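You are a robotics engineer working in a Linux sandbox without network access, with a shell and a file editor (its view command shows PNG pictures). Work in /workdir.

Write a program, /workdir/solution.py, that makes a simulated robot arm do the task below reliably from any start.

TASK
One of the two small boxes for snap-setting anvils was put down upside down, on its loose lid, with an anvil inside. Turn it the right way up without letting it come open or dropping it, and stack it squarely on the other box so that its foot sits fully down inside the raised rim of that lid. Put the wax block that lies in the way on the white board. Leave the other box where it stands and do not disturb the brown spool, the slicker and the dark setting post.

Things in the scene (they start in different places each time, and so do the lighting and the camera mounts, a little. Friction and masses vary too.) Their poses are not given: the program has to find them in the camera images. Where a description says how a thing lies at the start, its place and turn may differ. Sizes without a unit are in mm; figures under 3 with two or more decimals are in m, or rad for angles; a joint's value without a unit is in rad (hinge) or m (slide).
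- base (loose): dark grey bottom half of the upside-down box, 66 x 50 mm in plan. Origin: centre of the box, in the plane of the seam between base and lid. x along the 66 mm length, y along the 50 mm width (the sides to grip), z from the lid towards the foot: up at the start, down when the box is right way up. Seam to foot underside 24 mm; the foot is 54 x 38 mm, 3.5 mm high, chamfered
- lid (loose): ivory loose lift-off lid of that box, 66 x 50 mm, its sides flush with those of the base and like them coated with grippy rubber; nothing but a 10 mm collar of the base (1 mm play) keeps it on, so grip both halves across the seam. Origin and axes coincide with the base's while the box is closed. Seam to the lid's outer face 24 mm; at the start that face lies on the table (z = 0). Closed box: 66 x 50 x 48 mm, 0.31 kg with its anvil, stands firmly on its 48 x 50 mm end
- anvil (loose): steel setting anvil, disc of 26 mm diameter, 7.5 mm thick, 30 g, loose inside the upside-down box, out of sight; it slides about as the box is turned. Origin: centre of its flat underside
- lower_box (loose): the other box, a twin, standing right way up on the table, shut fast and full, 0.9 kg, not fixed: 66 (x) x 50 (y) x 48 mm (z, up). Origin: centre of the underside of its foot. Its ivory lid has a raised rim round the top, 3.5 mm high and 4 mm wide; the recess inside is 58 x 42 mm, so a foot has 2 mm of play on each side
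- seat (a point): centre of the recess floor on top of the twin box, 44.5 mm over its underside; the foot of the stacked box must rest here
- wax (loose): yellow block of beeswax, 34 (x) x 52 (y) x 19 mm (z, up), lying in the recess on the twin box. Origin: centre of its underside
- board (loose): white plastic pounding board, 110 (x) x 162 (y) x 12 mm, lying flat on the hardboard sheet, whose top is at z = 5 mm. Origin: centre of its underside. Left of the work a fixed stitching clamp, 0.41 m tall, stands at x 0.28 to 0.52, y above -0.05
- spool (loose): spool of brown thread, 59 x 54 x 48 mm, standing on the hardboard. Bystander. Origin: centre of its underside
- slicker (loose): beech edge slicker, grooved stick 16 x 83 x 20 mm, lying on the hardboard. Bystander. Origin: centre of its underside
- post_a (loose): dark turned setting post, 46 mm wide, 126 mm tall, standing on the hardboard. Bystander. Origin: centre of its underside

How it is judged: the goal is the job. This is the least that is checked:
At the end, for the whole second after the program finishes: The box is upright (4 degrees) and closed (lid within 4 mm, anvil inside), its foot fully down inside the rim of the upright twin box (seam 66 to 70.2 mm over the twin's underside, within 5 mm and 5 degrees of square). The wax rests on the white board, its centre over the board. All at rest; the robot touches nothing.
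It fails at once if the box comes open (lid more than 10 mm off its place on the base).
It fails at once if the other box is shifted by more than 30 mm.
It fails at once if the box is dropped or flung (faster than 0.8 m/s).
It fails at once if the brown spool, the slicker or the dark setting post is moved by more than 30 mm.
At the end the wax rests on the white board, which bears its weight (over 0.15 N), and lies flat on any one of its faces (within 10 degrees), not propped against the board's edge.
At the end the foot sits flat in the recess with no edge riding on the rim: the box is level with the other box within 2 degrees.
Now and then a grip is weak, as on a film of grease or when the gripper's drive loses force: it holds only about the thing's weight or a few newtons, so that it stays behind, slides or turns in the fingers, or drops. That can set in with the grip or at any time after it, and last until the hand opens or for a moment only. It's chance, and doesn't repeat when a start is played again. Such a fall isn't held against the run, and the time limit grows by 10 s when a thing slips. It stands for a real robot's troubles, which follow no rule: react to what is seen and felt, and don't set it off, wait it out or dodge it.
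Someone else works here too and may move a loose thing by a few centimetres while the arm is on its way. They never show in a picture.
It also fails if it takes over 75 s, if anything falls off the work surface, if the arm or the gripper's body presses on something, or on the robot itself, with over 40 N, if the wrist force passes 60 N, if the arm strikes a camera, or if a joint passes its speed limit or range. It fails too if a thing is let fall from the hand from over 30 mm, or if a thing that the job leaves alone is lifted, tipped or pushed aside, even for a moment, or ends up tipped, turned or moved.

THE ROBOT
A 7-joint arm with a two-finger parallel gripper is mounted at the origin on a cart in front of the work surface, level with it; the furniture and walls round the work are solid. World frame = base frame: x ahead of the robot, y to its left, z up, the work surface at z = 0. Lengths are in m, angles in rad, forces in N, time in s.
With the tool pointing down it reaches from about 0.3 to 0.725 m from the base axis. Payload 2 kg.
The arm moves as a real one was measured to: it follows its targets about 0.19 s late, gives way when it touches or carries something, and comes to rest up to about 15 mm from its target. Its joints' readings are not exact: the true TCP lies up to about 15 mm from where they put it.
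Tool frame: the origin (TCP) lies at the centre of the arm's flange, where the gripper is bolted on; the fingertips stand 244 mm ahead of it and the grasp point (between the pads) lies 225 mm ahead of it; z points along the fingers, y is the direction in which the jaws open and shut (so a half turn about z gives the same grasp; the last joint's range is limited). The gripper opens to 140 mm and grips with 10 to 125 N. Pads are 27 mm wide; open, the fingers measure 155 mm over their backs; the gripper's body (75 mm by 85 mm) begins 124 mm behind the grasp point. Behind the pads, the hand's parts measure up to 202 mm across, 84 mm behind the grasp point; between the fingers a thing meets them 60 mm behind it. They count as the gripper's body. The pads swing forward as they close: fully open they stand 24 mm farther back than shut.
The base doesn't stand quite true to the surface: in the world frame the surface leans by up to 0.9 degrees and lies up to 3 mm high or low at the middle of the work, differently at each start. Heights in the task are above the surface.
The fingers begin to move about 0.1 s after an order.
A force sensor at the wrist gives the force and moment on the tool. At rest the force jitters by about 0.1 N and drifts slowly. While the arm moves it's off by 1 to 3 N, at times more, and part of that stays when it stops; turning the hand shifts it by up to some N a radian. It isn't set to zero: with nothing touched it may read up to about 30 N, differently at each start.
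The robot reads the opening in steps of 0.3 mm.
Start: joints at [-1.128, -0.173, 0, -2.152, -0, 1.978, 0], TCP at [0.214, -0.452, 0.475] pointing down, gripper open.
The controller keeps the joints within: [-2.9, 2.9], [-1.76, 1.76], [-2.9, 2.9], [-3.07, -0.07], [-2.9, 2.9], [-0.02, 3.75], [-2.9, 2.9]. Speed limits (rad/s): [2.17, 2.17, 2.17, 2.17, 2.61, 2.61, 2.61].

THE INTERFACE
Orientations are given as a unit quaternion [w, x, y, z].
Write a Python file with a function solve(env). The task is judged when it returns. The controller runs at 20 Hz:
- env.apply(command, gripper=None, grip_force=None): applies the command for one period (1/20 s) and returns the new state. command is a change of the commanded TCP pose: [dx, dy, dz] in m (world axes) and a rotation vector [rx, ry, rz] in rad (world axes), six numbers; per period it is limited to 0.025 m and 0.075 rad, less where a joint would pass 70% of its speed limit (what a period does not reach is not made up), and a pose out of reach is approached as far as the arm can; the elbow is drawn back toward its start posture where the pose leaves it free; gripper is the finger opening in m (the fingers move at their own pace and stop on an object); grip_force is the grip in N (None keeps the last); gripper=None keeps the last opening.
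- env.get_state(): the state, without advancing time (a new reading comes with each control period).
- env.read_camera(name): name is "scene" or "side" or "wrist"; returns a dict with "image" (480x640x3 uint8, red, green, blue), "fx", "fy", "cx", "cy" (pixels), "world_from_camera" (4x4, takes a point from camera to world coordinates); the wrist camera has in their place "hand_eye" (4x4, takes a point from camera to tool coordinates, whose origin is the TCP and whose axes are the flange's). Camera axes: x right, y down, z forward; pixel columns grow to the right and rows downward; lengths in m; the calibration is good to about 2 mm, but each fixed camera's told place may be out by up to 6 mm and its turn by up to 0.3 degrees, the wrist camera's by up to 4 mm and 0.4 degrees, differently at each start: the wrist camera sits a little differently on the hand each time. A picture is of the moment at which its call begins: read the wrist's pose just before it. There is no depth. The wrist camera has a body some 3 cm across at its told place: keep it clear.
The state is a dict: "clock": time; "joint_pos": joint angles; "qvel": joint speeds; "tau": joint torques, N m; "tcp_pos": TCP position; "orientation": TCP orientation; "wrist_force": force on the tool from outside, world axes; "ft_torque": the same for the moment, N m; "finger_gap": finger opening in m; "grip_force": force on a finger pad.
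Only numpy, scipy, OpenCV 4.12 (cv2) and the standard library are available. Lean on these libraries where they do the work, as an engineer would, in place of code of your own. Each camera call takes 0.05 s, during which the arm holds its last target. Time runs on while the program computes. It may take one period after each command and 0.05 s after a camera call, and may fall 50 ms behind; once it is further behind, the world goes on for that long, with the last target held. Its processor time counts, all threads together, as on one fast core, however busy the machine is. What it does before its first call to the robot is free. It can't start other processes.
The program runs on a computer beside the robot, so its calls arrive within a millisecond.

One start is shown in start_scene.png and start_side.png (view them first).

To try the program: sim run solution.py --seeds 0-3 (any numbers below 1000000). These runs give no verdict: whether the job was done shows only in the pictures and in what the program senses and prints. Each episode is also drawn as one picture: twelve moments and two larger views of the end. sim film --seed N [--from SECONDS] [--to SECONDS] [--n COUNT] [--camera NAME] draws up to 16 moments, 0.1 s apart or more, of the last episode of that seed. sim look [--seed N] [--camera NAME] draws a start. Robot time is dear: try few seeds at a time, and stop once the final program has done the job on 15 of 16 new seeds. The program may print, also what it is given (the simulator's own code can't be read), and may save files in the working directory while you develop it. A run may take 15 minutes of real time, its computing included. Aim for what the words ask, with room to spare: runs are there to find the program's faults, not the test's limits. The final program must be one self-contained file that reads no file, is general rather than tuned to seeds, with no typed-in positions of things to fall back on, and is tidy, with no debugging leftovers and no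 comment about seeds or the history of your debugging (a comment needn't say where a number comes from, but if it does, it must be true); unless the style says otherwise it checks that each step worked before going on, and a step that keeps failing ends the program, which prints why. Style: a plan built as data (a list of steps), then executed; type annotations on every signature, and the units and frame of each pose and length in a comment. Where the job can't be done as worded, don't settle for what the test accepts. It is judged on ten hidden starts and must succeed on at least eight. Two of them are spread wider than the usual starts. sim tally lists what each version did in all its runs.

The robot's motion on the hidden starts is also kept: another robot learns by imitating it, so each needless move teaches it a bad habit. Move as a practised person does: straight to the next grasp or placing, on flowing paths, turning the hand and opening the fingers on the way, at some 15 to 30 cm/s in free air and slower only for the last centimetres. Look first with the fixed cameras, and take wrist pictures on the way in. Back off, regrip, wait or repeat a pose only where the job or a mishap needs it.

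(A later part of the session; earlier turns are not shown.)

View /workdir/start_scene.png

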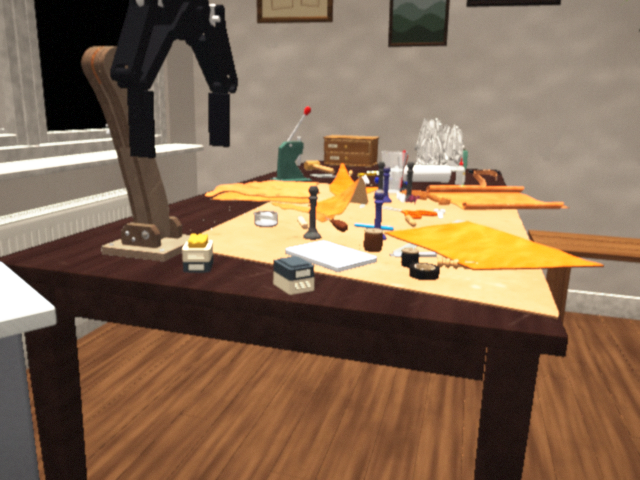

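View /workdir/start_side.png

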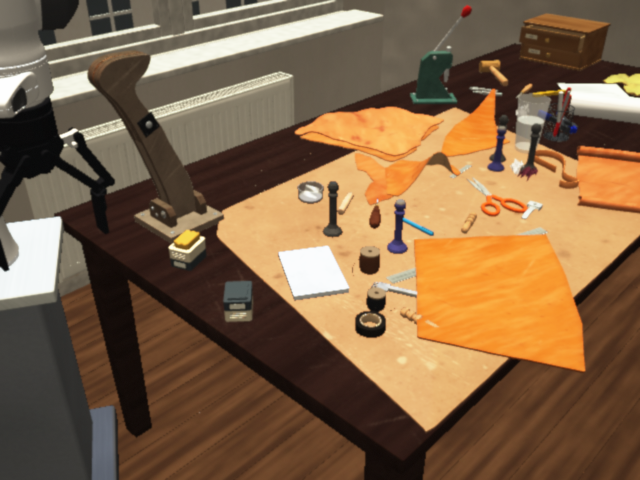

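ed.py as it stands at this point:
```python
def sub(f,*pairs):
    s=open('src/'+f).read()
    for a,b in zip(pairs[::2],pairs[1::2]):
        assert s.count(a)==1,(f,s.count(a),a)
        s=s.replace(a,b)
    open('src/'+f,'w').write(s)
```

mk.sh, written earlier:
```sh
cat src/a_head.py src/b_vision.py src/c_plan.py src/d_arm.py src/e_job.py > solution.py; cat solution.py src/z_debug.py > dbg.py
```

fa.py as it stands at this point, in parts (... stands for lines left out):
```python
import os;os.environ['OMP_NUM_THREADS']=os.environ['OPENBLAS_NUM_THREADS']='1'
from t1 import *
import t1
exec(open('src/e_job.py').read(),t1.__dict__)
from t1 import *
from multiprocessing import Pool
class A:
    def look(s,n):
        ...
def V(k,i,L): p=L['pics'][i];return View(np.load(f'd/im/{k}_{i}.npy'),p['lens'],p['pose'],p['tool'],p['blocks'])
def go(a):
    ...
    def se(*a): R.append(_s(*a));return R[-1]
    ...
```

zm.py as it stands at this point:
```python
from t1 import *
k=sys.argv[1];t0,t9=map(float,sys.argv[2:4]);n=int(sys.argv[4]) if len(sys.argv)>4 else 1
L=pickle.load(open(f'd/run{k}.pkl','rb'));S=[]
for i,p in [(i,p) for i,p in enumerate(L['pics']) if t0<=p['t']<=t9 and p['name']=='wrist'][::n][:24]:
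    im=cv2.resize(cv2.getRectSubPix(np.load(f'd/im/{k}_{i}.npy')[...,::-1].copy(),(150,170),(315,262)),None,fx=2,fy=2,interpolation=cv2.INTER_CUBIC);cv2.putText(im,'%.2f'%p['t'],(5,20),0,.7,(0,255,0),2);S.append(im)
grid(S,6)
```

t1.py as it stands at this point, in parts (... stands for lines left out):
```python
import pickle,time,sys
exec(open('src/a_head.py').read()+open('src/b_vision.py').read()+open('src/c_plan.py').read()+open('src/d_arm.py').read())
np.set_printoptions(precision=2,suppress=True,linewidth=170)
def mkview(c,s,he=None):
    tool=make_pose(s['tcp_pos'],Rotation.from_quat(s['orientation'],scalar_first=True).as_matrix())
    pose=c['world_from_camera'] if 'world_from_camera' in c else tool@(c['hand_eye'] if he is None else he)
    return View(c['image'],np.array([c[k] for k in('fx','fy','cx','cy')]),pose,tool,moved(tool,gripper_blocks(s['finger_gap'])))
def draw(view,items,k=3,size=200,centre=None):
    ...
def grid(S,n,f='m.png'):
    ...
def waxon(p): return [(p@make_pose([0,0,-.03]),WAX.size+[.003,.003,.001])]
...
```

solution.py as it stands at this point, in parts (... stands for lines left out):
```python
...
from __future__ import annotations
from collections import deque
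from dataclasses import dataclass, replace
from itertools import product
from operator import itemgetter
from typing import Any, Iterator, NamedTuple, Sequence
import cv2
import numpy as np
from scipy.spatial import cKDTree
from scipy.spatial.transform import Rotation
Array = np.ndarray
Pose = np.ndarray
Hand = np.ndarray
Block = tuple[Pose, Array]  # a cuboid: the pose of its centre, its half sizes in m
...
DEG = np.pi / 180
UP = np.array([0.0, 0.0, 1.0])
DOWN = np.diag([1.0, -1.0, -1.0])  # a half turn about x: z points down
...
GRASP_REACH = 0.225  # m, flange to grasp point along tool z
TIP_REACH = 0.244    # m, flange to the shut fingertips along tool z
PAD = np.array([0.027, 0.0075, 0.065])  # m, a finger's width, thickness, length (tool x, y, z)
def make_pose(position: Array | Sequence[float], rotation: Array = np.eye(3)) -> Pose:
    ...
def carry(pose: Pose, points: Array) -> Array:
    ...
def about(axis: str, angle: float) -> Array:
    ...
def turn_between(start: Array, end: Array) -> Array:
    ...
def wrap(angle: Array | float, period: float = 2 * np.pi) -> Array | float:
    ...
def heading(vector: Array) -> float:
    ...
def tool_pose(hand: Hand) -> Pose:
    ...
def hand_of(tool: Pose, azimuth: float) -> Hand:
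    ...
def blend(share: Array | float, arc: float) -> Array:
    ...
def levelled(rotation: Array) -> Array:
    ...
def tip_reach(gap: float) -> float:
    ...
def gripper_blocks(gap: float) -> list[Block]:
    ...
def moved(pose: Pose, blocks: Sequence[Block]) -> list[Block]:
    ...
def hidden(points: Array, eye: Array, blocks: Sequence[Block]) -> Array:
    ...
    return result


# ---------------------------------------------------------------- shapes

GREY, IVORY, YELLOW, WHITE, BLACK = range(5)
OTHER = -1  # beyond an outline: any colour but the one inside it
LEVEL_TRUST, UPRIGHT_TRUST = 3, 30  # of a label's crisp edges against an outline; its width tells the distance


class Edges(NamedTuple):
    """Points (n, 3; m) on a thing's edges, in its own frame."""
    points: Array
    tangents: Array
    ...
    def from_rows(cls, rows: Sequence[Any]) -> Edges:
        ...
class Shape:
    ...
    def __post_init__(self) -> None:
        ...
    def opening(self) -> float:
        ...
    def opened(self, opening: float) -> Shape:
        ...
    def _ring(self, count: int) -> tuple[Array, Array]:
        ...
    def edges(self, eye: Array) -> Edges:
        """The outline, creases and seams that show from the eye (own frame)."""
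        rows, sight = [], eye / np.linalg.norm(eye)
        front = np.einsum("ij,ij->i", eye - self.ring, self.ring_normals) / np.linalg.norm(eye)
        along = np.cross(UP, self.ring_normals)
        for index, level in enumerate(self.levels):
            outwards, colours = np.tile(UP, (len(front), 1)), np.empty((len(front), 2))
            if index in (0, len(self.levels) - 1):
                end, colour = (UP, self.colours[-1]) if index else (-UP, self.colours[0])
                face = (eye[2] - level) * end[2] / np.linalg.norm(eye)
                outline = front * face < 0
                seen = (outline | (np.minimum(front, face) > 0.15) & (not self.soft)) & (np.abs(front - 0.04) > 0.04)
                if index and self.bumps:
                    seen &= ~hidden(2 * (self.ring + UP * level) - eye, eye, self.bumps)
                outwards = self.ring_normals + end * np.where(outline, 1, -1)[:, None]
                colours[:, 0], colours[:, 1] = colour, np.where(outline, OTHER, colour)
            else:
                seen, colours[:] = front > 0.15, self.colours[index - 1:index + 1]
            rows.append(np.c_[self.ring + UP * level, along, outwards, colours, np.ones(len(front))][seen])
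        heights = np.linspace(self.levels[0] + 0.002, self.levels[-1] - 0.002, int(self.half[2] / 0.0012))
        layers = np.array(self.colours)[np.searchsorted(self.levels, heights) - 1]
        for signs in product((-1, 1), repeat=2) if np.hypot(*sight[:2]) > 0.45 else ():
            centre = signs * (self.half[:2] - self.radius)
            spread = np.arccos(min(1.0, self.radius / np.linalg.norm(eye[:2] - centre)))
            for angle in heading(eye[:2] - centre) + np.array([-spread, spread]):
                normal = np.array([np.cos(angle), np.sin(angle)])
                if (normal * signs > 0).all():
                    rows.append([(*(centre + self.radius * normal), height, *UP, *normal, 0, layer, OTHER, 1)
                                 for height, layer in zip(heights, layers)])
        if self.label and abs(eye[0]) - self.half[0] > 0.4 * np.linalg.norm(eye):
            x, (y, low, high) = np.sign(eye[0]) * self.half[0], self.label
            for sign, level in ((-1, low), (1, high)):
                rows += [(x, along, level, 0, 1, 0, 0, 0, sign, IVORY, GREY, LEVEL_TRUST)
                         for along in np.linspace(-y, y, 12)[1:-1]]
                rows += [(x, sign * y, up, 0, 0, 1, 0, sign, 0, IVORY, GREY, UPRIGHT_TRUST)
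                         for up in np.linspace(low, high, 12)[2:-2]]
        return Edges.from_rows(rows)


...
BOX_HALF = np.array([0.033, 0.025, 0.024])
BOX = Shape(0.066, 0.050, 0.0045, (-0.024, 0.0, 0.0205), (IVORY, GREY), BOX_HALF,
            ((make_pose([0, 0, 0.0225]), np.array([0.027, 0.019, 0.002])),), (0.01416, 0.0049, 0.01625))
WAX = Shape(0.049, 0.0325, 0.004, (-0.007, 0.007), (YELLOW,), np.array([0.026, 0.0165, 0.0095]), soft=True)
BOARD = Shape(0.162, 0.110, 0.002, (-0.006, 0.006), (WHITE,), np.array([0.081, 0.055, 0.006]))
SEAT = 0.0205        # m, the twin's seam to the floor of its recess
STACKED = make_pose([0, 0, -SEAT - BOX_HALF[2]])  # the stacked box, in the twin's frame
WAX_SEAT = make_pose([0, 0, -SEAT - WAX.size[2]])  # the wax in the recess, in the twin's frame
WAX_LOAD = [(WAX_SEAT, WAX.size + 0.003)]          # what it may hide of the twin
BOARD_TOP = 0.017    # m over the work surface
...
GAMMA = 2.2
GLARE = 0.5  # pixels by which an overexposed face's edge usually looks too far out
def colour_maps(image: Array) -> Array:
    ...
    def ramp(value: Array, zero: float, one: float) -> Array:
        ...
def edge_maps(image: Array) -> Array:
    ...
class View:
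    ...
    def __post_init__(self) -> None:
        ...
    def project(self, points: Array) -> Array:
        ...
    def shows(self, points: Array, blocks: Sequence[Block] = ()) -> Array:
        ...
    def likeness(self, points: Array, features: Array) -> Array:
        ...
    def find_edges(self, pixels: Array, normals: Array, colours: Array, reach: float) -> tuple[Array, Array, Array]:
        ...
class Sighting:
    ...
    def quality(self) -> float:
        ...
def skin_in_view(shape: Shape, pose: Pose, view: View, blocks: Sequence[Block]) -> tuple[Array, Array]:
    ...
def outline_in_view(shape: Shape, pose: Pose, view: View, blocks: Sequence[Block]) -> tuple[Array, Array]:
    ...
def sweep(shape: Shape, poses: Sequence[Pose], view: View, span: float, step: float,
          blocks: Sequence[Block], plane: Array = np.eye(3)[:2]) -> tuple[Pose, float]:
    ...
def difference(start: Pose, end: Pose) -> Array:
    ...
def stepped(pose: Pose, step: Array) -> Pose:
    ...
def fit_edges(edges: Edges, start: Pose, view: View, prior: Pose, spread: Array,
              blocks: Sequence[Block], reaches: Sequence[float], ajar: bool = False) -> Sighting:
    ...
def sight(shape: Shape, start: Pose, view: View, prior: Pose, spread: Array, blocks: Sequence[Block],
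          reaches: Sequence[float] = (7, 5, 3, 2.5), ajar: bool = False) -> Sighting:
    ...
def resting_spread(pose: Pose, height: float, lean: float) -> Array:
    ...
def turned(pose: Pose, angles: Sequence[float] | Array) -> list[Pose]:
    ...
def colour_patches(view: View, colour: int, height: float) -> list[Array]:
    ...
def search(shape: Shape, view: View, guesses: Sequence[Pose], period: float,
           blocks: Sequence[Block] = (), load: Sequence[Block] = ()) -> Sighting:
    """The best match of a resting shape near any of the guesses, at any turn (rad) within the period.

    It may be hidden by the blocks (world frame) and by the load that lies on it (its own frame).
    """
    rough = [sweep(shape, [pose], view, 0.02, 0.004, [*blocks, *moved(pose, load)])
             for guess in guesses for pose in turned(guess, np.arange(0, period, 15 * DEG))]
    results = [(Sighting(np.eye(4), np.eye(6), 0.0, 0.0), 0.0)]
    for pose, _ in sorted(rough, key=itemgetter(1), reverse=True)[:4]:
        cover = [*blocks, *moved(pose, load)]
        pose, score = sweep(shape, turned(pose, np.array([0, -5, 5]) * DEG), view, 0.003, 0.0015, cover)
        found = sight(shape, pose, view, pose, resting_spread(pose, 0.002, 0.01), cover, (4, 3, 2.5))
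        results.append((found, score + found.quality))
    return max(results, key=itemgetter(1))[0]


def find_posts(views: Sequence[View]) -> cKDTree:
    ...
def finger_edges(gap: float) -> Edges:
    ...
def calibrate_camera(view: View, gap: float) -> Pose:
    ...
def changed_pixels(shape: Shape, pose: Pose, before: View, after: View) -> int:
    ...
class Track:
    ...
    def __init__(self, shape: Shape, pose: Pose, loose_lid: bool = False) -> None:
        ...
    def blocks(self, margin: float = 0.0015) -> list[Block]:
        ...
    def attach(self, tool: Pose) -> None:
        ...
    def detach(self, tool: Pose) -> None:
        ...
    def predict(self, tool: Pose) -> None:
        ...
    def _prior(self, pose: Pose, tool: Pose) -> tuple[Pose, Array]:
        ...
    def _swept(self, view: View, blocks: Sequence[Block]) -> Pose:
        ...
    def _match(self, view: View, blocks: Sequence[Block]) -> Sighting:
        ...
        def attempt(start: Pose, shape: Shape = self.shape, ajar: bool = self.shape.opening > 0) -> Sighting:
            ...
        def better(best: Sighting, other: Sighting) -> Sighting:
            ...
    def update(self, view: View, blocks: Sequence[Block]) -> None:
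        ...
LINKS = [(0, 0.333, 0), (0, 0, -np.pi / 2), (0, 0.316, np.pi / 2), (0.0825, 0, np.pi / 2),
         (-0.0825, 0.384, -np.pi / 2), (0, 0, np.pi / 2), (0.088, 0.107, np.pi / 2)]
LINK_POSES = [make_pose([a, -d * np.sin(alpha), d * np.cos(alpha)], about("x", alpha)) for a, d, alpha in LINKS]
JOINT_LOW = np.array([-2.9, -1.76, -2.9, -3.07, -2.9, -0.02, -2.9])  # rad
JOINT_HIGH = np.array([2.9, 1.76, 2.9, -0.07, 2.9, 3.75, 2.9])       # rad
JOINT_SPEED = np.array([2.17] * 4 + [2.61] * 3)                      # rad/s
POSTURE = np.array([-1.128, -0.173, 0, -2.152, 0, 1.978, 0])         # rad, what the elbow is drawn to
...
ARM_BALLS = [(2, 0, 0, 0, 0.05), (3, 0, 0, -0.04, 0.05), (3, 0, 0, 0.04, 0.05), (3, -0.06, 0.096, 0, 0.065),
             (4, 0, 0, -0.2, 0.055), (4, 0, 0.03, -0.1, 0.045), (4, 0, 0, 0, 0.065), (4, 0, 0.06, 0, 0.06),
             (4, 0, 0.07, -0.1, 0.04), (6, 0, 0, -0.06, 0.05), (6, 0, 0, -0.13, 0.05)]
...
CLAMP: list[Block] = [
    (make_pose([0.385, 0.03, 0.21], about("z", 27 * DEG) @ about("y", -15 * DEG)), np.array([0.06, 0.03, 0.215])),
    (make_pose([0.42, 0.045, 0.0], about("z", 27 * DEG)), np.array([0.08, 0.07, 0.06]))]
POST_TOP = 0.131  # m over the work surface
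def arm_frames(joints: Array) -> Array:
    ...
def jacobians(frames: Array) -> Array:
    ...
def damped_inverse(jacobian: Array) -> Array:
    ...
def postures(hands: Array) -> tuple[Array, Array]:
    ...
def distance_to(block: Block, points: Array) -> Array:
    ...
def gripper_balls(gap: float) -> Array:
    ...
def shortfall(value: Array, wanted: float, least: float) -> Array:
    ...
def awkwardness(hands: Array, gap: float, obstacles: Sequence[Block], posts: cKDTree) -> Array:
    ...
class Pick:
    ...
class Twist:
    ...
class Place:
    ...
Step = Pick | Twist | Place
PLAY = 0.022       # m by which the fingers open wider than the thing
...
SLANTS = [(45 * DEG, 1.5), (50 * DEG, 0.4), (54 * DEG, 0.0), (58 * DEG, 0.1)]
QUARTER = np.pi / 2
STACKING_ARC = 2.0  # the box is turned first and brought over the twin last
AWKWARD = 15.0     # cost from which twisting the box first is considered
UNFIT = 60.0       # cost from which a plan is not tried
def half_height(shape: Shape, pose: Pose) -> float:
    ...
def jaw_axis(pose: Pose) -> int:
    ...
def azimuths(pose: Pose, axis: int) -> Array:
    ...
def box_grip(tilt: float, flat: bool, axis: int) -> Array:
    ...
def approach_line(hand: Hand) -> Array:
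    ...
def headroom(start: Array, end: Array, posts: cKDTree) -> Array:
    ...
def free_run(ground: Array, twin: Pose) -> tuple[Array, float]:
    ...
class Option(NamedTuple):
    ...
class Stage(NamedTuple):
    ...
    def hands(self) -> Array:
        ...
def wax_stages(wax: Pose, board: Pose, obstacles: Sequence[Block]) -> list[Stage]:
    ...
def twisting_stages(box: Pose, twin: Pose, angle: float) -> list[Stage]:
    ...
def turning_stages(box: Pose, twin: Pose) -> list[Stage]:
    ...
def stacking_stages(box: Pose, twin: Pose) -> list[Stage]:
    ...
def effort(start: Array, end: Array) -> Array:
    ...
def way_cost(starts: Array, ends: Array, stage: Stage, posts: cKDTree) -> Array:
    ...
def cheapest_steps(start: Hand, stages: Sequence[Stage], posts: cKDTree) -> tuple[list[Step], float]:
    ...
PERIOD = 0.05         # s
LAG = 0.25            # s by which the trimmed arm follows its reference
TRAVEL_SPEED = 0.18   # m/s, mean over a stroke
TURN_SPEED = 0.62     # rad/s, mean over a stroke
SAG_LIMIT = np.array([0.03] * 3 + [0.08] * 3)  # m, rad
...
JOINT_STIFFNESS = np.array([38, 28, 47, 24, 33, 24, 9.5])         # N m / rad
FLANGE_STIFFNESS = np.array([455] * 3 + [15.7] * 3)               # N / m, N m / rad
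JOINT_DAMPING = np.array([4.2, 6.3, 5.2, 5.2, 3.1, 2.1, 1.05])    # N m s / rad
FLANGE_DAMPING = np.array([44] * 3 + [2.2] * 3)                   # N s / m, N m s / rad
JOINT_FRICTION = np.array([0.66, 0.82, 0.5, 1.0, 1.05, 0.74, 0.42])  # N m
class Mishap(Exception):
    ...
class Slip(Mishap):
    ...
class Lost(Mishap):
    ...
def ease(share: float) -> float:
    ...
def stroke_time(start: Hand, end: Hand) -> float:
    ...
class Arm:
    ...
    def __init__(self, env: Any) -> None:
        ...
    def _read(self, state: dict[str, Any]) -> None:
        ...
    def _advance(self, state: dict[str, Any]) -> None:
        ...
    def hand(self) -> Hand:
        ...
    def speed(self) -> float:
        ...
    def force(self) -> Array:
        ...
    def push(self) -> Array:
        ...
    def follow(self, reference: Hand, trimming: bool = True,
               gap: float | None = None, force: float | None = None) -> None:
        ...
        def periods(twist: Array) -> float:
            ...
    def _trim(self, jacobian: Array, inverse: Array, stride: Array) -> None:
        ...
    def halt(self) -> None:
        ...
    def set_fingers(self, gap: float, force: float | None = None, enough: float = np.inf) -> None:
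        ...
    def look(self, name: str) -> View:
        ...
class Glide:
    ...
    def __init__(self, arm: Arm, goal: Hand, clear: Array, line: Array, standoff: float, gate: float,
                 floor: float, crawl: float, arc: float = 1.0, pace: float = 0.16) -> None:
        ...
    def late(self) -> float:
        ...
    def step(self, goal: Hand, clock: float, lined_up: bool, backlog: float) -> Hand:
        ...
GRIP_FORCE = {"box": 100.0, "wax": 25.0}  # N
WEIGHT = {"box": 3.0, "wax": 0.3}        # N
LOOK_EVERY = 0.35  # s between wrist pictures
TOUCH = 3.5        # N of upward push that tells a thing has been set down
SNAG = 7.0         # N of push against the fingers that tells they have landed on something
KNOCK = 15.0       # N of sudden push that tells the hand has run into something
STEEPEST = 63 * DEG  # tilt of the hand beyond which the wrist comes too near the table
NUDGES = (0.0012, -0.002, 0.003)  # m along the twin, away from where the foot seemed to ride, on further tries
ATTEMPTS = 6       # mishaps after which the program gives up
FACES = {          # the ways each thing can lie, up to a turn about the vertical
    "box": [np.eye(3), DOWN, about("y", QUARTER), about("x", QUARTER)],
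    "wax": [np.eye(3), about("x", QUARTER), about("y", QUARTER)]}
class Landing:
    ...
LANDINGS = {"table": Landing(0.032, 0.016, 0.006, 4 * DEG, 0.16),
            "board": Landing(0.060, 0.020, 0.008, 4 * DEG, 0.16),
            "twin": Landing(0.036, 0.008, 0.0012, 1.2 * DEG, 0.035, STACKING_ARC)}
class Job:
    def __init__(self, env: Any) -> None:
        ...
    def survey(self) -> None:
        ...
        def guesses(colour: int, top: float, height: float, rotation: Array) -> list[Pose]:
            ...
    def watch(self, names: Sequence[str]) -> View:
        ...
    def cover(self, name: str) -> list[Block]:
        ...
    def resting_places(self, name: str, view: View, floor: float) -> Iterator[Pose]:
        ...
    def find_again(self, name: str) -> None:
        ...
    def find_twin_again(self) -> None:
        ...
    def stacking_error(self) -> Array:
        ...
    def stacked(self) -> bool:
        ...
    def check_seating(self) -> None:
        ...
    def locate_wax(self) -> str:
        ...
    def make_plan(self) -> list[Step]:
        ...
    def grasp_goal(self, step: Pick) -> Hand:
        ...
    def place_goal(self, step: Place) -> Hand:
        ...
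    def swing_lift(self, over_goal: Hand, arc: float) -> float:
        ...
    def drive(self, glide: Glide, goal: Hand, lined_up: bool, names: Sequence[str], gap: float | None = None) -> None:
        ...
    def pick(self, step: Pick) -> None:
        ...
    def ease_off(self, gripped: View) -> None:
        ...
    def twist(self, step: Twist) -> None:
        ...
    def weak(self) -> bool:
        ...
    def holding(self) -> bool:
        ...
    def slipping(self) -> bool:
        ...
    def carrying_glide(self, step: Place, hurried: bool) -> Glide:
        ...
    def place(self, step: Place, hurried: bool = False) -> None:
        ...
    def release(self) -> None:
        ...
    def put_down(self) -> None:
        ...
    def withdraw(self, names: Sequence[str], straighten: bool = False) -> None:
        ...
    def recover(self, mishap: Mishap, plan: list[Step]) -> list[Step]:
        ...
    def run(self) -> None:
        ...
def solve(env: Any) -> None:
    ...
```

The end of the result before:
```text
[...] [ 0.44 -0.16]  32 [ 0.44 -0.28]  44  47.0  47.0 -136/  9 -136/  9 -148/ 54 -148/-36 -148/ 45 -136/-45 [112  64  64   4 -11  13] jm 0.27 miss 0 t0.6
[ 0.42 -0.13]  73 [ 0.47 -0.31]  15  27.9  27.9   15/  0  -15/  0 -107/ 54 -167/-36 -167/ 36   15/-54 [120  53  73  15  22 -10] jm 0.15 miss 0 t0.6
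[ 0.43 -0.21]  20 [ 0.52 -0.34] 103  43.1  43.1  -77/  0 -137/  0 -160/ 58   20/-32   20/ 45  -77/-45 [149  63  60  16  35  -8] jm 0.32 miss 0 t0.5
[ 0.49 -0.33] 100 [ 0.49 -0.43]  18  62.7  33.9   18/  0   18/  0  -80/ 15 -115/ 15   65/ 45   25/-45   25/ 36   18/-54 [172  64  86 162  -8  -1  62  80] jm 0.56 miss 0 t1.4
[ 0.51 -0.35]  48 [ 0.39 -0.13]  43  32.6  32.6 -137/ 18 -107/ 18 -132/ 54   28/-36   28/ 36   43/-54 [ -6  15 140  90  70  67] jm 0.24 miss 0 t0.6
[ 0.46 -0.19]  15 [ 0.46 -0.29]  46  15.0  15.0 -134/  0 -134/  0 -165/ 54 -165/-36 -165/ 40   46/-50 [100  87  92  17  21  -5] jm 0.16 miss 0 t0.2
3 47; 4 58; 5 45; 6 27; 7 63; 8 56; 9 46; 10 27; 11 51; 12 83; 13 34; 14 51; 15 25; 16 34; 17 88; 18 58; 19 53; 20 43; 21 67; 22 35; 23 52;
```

```bash
cd /workdir; cat > sv3.py <<'E'
import os;os.environ['OMP_NUM_THREADS']=os.environ['OPENBLAS_NUM_THREADS']='1'
from t1 import *
import t1,glob
from multiprocessing import Pool
_e=Shape.edges
def edges(s,eye):
    E=_e(s,eye)
    if MODE&1 and np.linalg.norm(eye)>.5: E=E._replace(trust=np.minimum(E.trust,1))
    return E
Shape.edges=edges
def search2(shape,view,guesses,period,blocks=(),load=()):
    rough=[sweep(shape,[pose],view,.02,.004,[*blocks,*moved(pose,load)]) for g in guesses for pose in turned(g,np.arange(0,period,15*DEG))];R=[]
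    for pose,score in sorted(rough,key=itemgetter(1),reverse=True)[:4]:
        cover=[*blocks,*moved(pose,load)]
        if MODE&2: pose,score=sweep(shape,turned(pose,np.array([0,-5,5])*DEG),view,.003,.0015,cover)
        f=sight(shape,pose,view,pose,resting_spread(pose,.002,.01),cover,(4,3,2.5))
        if MODE&4: score=sweep(shape,[f.pose],view,.0015,.0015,cover)[1]
        R.append((f,score+f.quality))
    return max(R,key=itemgetter(1))[0]
def go(a):
    global MODE;k,MODE=a;tru=None
    if isinstance(k,int):
        L=pickle.load(open(f'd/run{k}.pkl','rb'));p=L['pics'][0];v=View(np.load(f'd/im/{k}_0.npy'),p['lens'],p['pose'],p['tool'],p['blocks'])
        tru=[[u for u in L['upd'] if u['name']==n and u['misses']==0 and u['grip'] is None][4]['pose'] for n in('twin','box')]
    else:
        o=pickle.load(open('d/st0.pkl','rb'));c=dict(o['side']);c['image']=np.ascontiguousarray(cv2.imread(k)[...,::-1]);v=mkview(c,o['s'])
    g=lambda col,top,h,R:[make_pose([*p[:2],h],R) for p in colour_patches(v,col,top)[:4]]
    tw=search2(BOX,v,g(YELLOW,.058,.024,DOWN),np.pi,load=WAX_LOAD);bx=search2(BOX,v,g(GREY,.042,.024,np.eye(3)),np.pi,[(tw.pose,BOX_HALF),*moved(tw.pose,WAX_LOAD)])
    y=[heading(r.pose[:3,0])/DEG%180 for r in(tw,bx)]
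    if tru: y=[wrap(a-heading(t[:3,0])/DEG,180) for a,t in zip(y,tru)]
    return '%4.0f %4.0f (%.2f %.2f)'%(*y,tw.quality,bx.quality)
if __name__=='__main__':
    K=[3,4,5,6,7,10,12,14,15,16,17,18,19,20,21,22,23]+sorted(glob.glob('lk/*.png'));M=[2,3,7,5]
    with Pool(4) as P: R=P.map(go,[(k,m) for k in K for m in M])
    for i,k in enumerate(K): print('%12s'%k,' | '.join(R[i*len(M):(i+1)*len(M)]))
E
python3 sv3.py
```

```text
           3   -2   -2 (0.65 0.79) |   -2   -1 (0.66 0.80) |   -2   -1 (0.67 0.80) |   -2   -0 (0.67 0.81)
           4   -0   -1 (0.73 0.83) |   -1   -0 (0.74 0.84) |   -1   -0 (0.74 0.84) |   -0   -0 (0.77 0.83)
           5   -0   -1 (0.72 0.61) |   -0   -1 (0.72 0.61) |   -0   -1 (0.72 0.64) |   -1   -1 (0.72 0.67)
           6   -1   -1 (0.70 0.80) |   -0   -1 (0.72 0.79) |   -0   -1 (0.72 0.80) |   -0   -1 (0.73 0.80)
           7   -0    0 (0.75 0.78) |    0    0 (0.77 0.78) |    0   -0 (0.77 0.78) |    0   -0 (0.76 0.84)
          10    0   -1 (0.66 0.77) |    1    1 (0.65 0.81) |    1    1 (0.65 0.81) |    1    1 (0.65 0.81)
          12    0   -1 (0.61 0.78) |   -1    0 (0.63 0.79) |    0    0 (0.71 0.80) |   -1    0 (0.68 0.78)
          14   -3   -1 (0.33 0.69) |    2   -0 (0.47 0.69) |    2   -0 (0.47 0.69) |    2   -0 (0.55 0.70)
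          15   -1   -2 (0.35 0.62) |    1    0 (0.37 0.62) |    1   -0 (0.37 0.62) |    1   -0 (0.37 0.63)
          16   -5   -1 (0.45 0.76) |    2    0 (0.69 0.80) |    2    1 (0.57 0.81) |    3    0 (0.55 0.81)
          17   -1    1 (0.68 0.80) |    1    0 (0.70 0.79) |    1    1 (0.70 0.80) |    1    1 (0.70 0.80)
          18   -0   -1 (0.61 0.80) |   -0    0 (0.64 0.80) |   -1    0 (0.70 0.80) |   -1    0 (0.70 0.80)
          19   -2   -1 (0.71 0.80) |   -0    1 (0.72 0.81) |   -0    1 (0.72 0.82) |   -0    0 (0.70 0.82)
          20   -6   -1 (0.33 0.78) |    1    0 (0.51 0.80) |    1    0 (0.52 0.79) |    2    0 (0.55 0.80)
          21   -2   -2 (0.69 0.68) |    0    0 (0.71 0.72) |    0    0 (0.71 0.72) |    0    0 (0.70 0.74)
          22    0   -1 (0.72 0.83) |    1    0 (0.72 0.83) |    1    0 (0.72 0.83) |    1    0 (0.72 0.83)
          23   -6   -0 (0.36 0.83) |    2    0 (0.62 0.82) |    2    0 (0.62 0.82) |    2    1 (0.65 0.79)
 lk/1013.png   46   60 (0.54 0.54) |   52   65 (0.64 0.70) |   51   65 (0.67 0.70) |   52   65 (0.68 0.70)
 lk/2003.png   56   96 (0.61 0.72) |   58   94 (0.62 0.74) |   58   93 (0.62 0.74) |   58   93 (0.63 0.75)
 lk/2005.png   50   57 (0.31 0.37) |   65   72 (0.48 0.53) |   65   72 (0.48 0.57) |   64   72 (0.46 0.55)
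  lk/500.png   62   63 (0.66 0.76) |   65   65 (0.72 0.78) |   65   65 (0.72 0.78) |   65   65 (0.71 0.78)
  lk/501.png   66   65 (0.62 0.75) |   67   67 (0.63 0.75) |   67   67 (0.54 0.75) |   67   66 (0.68 0.80)
  lk/502.png   53   66 (0.52 0.53) |   59   70 (0.62 0.57) |   59   70 (0.62 0.57) |   59   69 (0.62 0.60)
  lk/503.png   61   54 (0.39 0.61) |   73   59 (0.65 0.75) |   72   59 (0.67 0.75) |   73   59 (0.68 0.76)
  lk/504.png   81   48 (0.75 0.79) |   82   49 (0.76 0.79) |   82   49 (0.76 0.80) |   82   49 (0.70 0.80)
  lk/505.png   53   69 (0.44 0.63) |   53   69 (0.45 0.64) |   53   69 (0.45 0.64) |   53   69 (0.44 0.68)
  lk/506.png   64   36 (0.51 0.60) |   71   37 (0.47 0.62) |   67   38 (0.56 0.64) |   71   38 (0.53 0.64)
  lk/507.png   41   46 (0.63 0.79) |   44   47 (0.67 0.86) |   44   47 (0.67 0.87) |   44   47 (0.69 0.86)
  lk/508.png   51   33 (0.67 0.77) |   52   33 (0.68 0.75) |   52   33 (0.67 0.75) |   52   33 (0.67 0.76)
  lk/509.png   58   47 (0.41 0.53) |   67   53 (0.53 0.70) |   67   52 (0.53 0.72) |   67   52 (0.62 0.72)
  lk/510.png   65   66 (0.44 0.74) |   69   67 (0.41 0.73) |   67   67 (0.47 0.73) |   67   66 (0.51 0.74)
  lk/511.png   33   58 (0.67 0.72) |   33   61 (0.68 0.81) |   33   61 (0.69 0.83) |   33   61 (0.70 0.83)
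  lk/512.png   55   47 (0.65 0.80) |   58   49 (0.71 0.85) |   58   49 (0.71 0.85) |   58   49 (0.73 0.85)
  lk/513.png   63   67 (0.43 0.76) |   72   69 (0.54 0.82) |   73   69 (0.65 0.82) |   72   69 (0.54 0.81)
  lk/514.png   33   28 (0.54 0.74) |   35   26 (0.52 0.75) |   35   26 (0.56 0.75) |   35   26 (0.52 0.75)
  lk/515.png   52   80 (0.67 0.78) |   55   79 (0.71 0.78) |   55   79 (0.72 0.78) |   55   79 (0.71 0.73)
  lk/516.png   53   56 (0.55 0.56) |   57   61 (0.56 0.73) |   57   61 (0.56 0.73) |   57   61 (0.57 0.75)
  lk/517.png   33   34 (0.58 0.79) |   32   34 (0.62 0.79) |   32   34 (0.63 0.79) |   32   34 (0.63 0.80)
  lk/518.png   53   42 (0.58 0.79) |   57   43 (0.61 0.81) |   57   43 (0.62 0.82) |   56   43 (0.64 0.82)
  lk/519.png   43   70 (0.68 0.72) |   45   71 (0.69 0.74) |   45   71 (0.69 0.74) |   45   71 (0.71 0.75)
  lk/520.png   41   60 (0.59 0.60) |   43   65 (0.57 0.75) |   44   64 (0.59 0.76) |   44   64 (0.62 0.75)
  lk/521.png   51   34 (0.40 0.52) |   59   37 (0.53 0.60) |   59   37 (0.53 0.60) |   59   37 (0.53 0.60)
  lk/522.png   33   64 (0.60 0.67) |   32   66 (0.60 0.72) |   32   66 (0.60 0.72) |   32   65 (0.59 0.74)
  lk/523.png   62   44 (0.37 0.70) |   68   46 (0.54 0.76) |   68   46 (0.54 0.76) |   68   46 (0.55 0.77)
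  lk/524.png   75   60 (0.62 0.75) |   78   60 (0.67 0.77) |   78   61 (0.67 0.78) |   79   60 (0.59 0.77)
  lk/525.png   41   56 (0.51 0.77) |   38   56 (0.63 0.76) |   38   56 (0.63 0.77) |   38   56 (0.64 0.77)
  lk/526.png   56   82 (0.36 0.78) |   63   81 (0.58 0.82) |   63   81 (0.58 0.82) |   63   82 (0.62 0.73)
  lk/527.png   70   48 (0.28 0.65) |   75   49 (0.58 0.70) |   75   49 (0.58 0.70) |   74   49 (0.42 0.71)
  lk/528.png   49   47 (0.55 0.82) |   54   48 (0.62 0.85) |   54   48 (0.59 0.85) |   54   48 (0.62 0.84)
  lk/529.png   78   53 (0.70 0.81) |   78   55 (0.68 0.83) |   78   55 (0.69 0.83) |   78   55 (0.68 0.84)
  lk/530.png   56   46 (0.59 0.65) |   60   49 (0.59 0.70) |   60   50 (0.59 0.71) |   60   49 (0.68 0.69)
  lk/531.png   55   58 (0.44 0.66) |   65   63 (0.57 0.79) |   65   64 (0.57 0.80) |   64   63 (0.61 0.79)
  lk/532.png   74  107 (0.62 0.46) |   77   90 (0.56 0.58) |   77   92 (0.56 0.63) |   77   90 (0.60 0.61)
  lk/533.png   50   27 (0.75 0.83) |   51   27 (0.77 0.83) |   51   27 (0.77 0.83) |   50   27 (0.76 0.82)
  lk/534.png   49   53 (0.66 0.80) |   52   55 (0.76 0.84) |   52   55 (0.76 0.84) |   52   55 (0.76 0.84)
  lk/535.png   41   65 (0.72 0.75) |   42   66 (0.72 0.73) |   42   66 (0.72 0.73) |   42   65 (0.73 0.75)
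```

```bash
cd /workdir; python3 - <<'E'
from ed import sub
sub('b_vision.py','''        pose, score = sweep(shape, turned(pose, np.array([0, -5, 5]) * DEG), view, 0.003, 0.0015, cover)
''','','results.append((found, score + found.quality))','results.append((found, found.quality + sweep(shape, [found.pose], view, 0.0015, 0.0015, cover)[1]))',
'''            for sign, level in ((-1, low), (1, high)):
''','''            level_trust, upright_trust = LABEL_TRUST if np.linalg.norm(eye) < 0.5 else (1, 1)
            for sign, level in ((-1, low), (1, high)):
''','GREY, LEVEL_TRUST)','GREY, level_trust)','GREY, UPRIGHT_TRUST)','GREY, upright_trust)',
"LEVEL_TRUST, UPRIGHT_TRUST = 3, 30  # of a label's crisp edges against an outline; its width tells the distance","LABEL_TRUST = (3, 30)  # of a label's level and upright edges from near by, where its width tells the distance")
E
sh mk.sh; awk 'length>120{print FILENAME":"FNR": "$0}' solution.py; python3 -m pyflakes solution.py; sim run dbg.py --seeds 2003,2005
```

```text
seed 2003: ran (21.67 s, 5.02 s of it while the program computed)
  peaks (forces smoothed over 0.04 s; joint_speed as a share of its limit): {'wrist_N': 6.18, 'joint_speed': 0.46}
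  printed:
    0.37 pick wax  -121/18 
    4.21 place wax board -91/18 
    6.46 release  
    6.71 pick box  -86/15 
    At 10.2 s: could not line up on the box.
    10.21 withdraw  
    11.42 pick box  -86/15 
    At 13.6 s: could not line up on the box.
    13.56 withdraw  
    14.71 find_again box 
    15.41 pick box  -85/15 
    At 18.1 s: could not line up on the box.
    18.09 withdraw  
    19.29 find_again box 
    At 19.4 s: there is no safe way to reach the things where they lie.
    At 20.0 s: there is no safe way to reach the things where they lie.
    At 20.1 s: there is no safe way to reach the things where they lie.
    At 20.1 s: there is no safe way to reach the things where they lie.
    Giving up: after 6 more tries there is no safe way to reach the things where they lie.
    end 20.1 open -0.0 wax on board [-0. -0. 26.] [-105.   157.4   43.8    0.1    0.5  -35.8]
    log 24
seed 2005: ran (24.86 s, 0.36 s of it while the program computed)
  peaks (forces smoothed over 0.04 s; joint_speed as a share of its limit): {'wrist_N': 5.86, 'joint_speed': 0.44}; upsets: ['board was moved 27 mm at 4.9 s']
  printed:
    0.36 pick wax  -116/18 
    3.41 place wax board -116/18 
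    6.36 release  
    6.61 pick box  -109/58 
       changed 1 gap 45.2 l0 -15.3 bite -14.4
    10.81 place box table -129/-32 
    14.26 release  
    14.46 pick box  -129/40 
       changed 0 gap 46.1 l0 16.2 bite -9.9
    17.81 place box twin -116/-50 
    22.11 release  [-0.2  0.3 -1.3 -0.2 -0.3  0.1]
    22.31 withdraw  
    Done: the wax is on the board and the box is stacked, [-0.3  0.1 -1.1] mm and [-0.4 -0.8  0.3] degrees off its seat as the wrist camera sees it.
    end 23.4 open 0.0 wax on board [-41.  15.  26.] [-0.3  0.1 -1.1 -0.4 -0.8  0.3]
    log 25
seed 2003 drawn, picture: /workdir/pics/film_64_2003.png
seed 2005 drawn, picture: /workdir/pics/film_64_2005.png
2 run
```

```bash
cd /workdir; python3 rp.py 24 6.7 14 1 box; python3 - <<'E'
import pickle,numpy as np
L=pickle.load(open('/workdir/d/run24.pkl','rb'))
for u in L['upd']:
    if u['name']=='box': print('%.1f'%L['pics'][u['pic']]['t'],u['misses'],(u['pose'][:3,3]*1e3).round(),[np.round(f[1:4],2) for f in u['found']][:2])
E
```

View /workdir/m.png

```text
7.01   box m100 [ 513.2 -330.2   23.2] 3ms [0. 0. 0. 0. 0. 0.] q0.00 v0.00 o0.0
7.36   box m101 [ 513.2 -330.2   23.2] 3ms [0. 0. 0. 0. 0. 0.] q0.00 v0.00 o0.0
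7.71   box m102 [ 513.2 -330.2   23.2] 3ms [0. 0. 0. 0. 0. 0.] q0.00 v0.00 o0.0
8.06   box m0 [ 513.6 -337.4   21. ] 8ms [-0.1 -0.1 -0.5  0.   0.  -0. ] q0.93 v0.49 o0.0
8.41   box m0 [ 512.7 -336.2   21.6] 9ms [-0.1  0.1 -0.1  0.3  0.1  0. ] q0.95 v1.00 o0.0
8.76   box m1 [ 512.7 -336.2   21.6] 74ms [-0.3  0.4 -0.5] q0.33 v1.00 o0.0 | [-0.3  0.4 -0.5] q0.33 v1.00 o0.0 | [-0.3  0.4 -0.5] q0.33 v1.00 o1.5 | [-0.3  0.4 -0.5] q0.33 v1.00 o5.0 | [-0.3  0.4 -0.2] q0.34 v1.00 o0.0 | [-0.3  0.4 -0.8] q0.32 v1.00 o0.0
9.09   box m2 [ 512.7 -336.2   21.6] 72ms [-0.   1.3 -0.9] q0.00 v1.00 o0.0 | [-0.   1.3 -0.9] q0.00 v1.00 o0.0 | [-0.   1.3 -0.9] q0.00 v1.00 o1.5 | [-0.   1.3 -0.9] q0.00 v1.00 o5.0 | [ 0.   1.3 -0.7] q0.00 v1.00 o0.0 | [-0.   1.3 -1.1] q0.00 v1.00 o0.0
9.46   box m3 [ 512.7 -336.2   21.6] 53ms [ 0.1  1.8 -1.2] q0.00 v1.00 o0.0 | [ 0.1  1.8 -1.2] q0.00 v1.00 o0.0 | [ 0.1  1.8 -1.1] q0.00 v1.00 o0.0 | [ 0.1  1.8 -1.3] q0.00 v1.00 o0.0
9.81   box m4 [ 512.7 -336.2   21.6] 52ms [ 0.2  2.  -0.9] q0.00 v1.00 o0.0 | [ 0.2  2.  -0.9] q0.00 v1.00 o0.0 | [ 0.2  2.  -0.8] q0.00 v1.00 o0.0 | [ 0.2  2.  -1. ] q0.00 v1.00 o0.0
10.16   box m5 [ 512.7 -336.2   21.6] 54ms [ 0.2  2.  -1.4] q0.00 v1.00 o0.0 | [ 0.2  2.  -1.4] q0.00 v1.00 o0.0 | [ 0.2  2.  -1.3] q0.00 v1.00 o0.0 | [ 0.2  2.  -1.5] q0.00 v1.00 o0.0
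11.37   box m0 [ 512.2 -336.9   21.1] 25ms [-0.1  0.  -0.3] q0.87 v1.00 o0.0 | [-0.1 -0.   0.1] q0.87 v1.00 o0.0 | [-0.1  0.1 -0.7] q0.88 v1.00 o0.0
11.74   box m0 [ 512.2 -336.9   20.9] 9ms [-0.1  0.1 -0.4  0.2  0.1 -0. ] q0.87 v1.00 o0.0
12.09   box m1 [ 512.2 -336.9   20.9] 88ms [ 0.4  1.4 -0.6] q0.00 v1.00 o0.0 | [ 0.4  1.4 -0.6] q0.00 v1.00 o0.0 | [ 0.4  1.4 -0.6] q0.00 v1.00 o1.5 | [ 0.4  1.4 -0.6] q0.00 v1.00 o5.0 | [ 0.4  1.4 -0.4] q0.00 v1.00 o0.0 | [ 0.4  1.4 -0.9] q0.00 v1.00 o0.0
12.44   box m2 [ 512.2 -336.9   20.9] 82ms [ 0.7  2.4 -0.2] q0.00 v1.00 o0.0 | [-65.1 -64.9  -0.4] q0.00 v0.45 o0.0 | [ 0.7  2.4 -0.2] q0.00 v1.00 o1.5 | [ 0.7  2.4 -0.2] q0.00 v1.00 o5.0 | [ 0.7  2.4 -0.1] q0.00 v1.00 o0.0 | [ 0.7  2.4 -0.3] q0.00 v1.00 o0.0
12.81   box m3 [ 512.2 -336.9   20.9] 63ms [ 0.8  2.6 -0.4] q0.00 v1.00 o0.0 | [ 0.8  2.6 -0.4] q0.00 v1.00 o0.0 | [ 0.8  2.6 -0.3] q0.00 v1.00 o0.0 | [ 0.8  2.6 -0.5] q0.00 v1.00 o0.0
13.16   box m4 [ 512.2 -336.9   20.9] 62ms [ 0.8  2.7 -0.3] q0.00 v1.00 o0.0 | [-41. -64.   0.] q0.00 v0.00 o0.0 | [ 0.8  2.7 -0.2] q0.00 v1.00 o0.0 | [ 0.8  2.7 -0.4] q0.00 v1.00 o0.0
13.51   box m5 [ 512.2 -336.9   20.9] 53ms [ 0.8  2.7 -0.5] q0.00 v1.00 o0.0 | [-66. -60.   0.] q0.00 v0.00 o0.0 | [ 0.8  2.7 -0.4] q0.00 v1.00 o0.0 | [ 0.8  2.7 -0.6] q0.00 v1.00 o0.0
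stack [-106.2  157.4   42.2 -171.1   55.4    0.5]
7.0 100 [ 513. -330.   23.] [array([0., 0., 0.])]
7.4 101 [ 513. -330.   23.] [array([0., 0., 0.])]
7.7 102 [ 513. -330.   23.] [array([0., 0., 0.])]
8.1 0 [ 514. -337.   21.] [array([0.93, 0.49, 0.97])]
8.4 0 [ 513. -336.   22.] [array([0.95, 1.  , 1.  ])]
8.8 1 [ 513. -336.   22.] [array([0.7 , 1.  , 0.31]), array([0.7 , 1.  , 0.31])]
9.1 2 [ 513. -336.   22.] [array([0.46, 1.  , 0.  ]), array([0.46, 1.  , 0.  ])]
9.5 3 [ 513. -336.   22.] [array([0.45, 1.  , 0.  ]), array([0.45, 1.  , 0.  ])]
9.8 4 [ 513. -336.   22.] [array([0.47, 1.  , 0.  ]), array([0.47, 1.  , 0.  ])]
10.2 5 [ 513. -336.   22.] [array([0.44, 1.  , 0.  ]), array([0.44, 1.  , 0.  ])]
11.4 0 [ 512. -337.   21.] [array([0.87, 1.  , 0.74]), array([0.87, 1.  , 0.74])]
11.7 0 [ 512. -337.   21.] [array([0.87, 1.  , 0.82])]
12.1 1 [ 512. -337.   21.] [array([0.47, 1.  , 0.  ]), array([0.47, 1.  , 0.  ])]
12.4 2 [ 512. -337.   21.] [array([0.47, 1.  , 0.  ]), array([0.13, 0.45, 0.  ])]
12.8 3 [ 512. -337.   21.] [array([0.45, 1.  , 0.  ]), array([0.45, 1.  , 0.  ])]
13.2 4 [ 512. -337.   21.] [array([0.46, 1.  , 0.  ]), array([0.  , 0.  , 0.15])]
13.5 5 [ 512. -337.   21.] [array([0.46, 1.  , 0.  ]), array([0., 0., 0.])]
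14.7 6 [ 512. -337.   21.] [array([0.65, 1.  , 0.26]), array([0.65, 1.  , 0.26])]
16.3 0 [ 512. -337.   21.] [array([0.88, 1.  , 0.67]), array([0.89, 1.  , 0.71])]
16.6 1 [ 512. -337.   21.] [array([0.46, 1.  , 0.02]), array([0.46, 1.  , 0.02])]
17.0 2 [ 512. -337.   21.] [array([0.44, 1.  , 0.  ]), array([0.11, 0.31, 0.11])]
17.3 3 [ 512. -337.   21.] [array([0.45, 1.  , 0.  ]), array([0.12, 0.22, 0.  ])]
17.7 4 [ 512. -337.   21.] [array([0.46, 1.  , 0.  ]), array([0.03, 0.37, 0.05])]
18.0 5 [ 512. -337.   21.] [array([0.46, 1.  , 0.  ]), array([0.  , 0.  , 0.14])]
19.2 6 [ 512. -337.   21.] [array([0.72, 1.  , 0.33]), array([0.73, 1.  , 0.33])]
19.9 0 [ 512. -337.   17.] [array([1., 1., 1.])]
20.0 0 [ 512. -337.   17.] [array([1., 1., 1.])]
20.1 0 [ 512. -337.   17.] [array([1., 1., 1.])]
```

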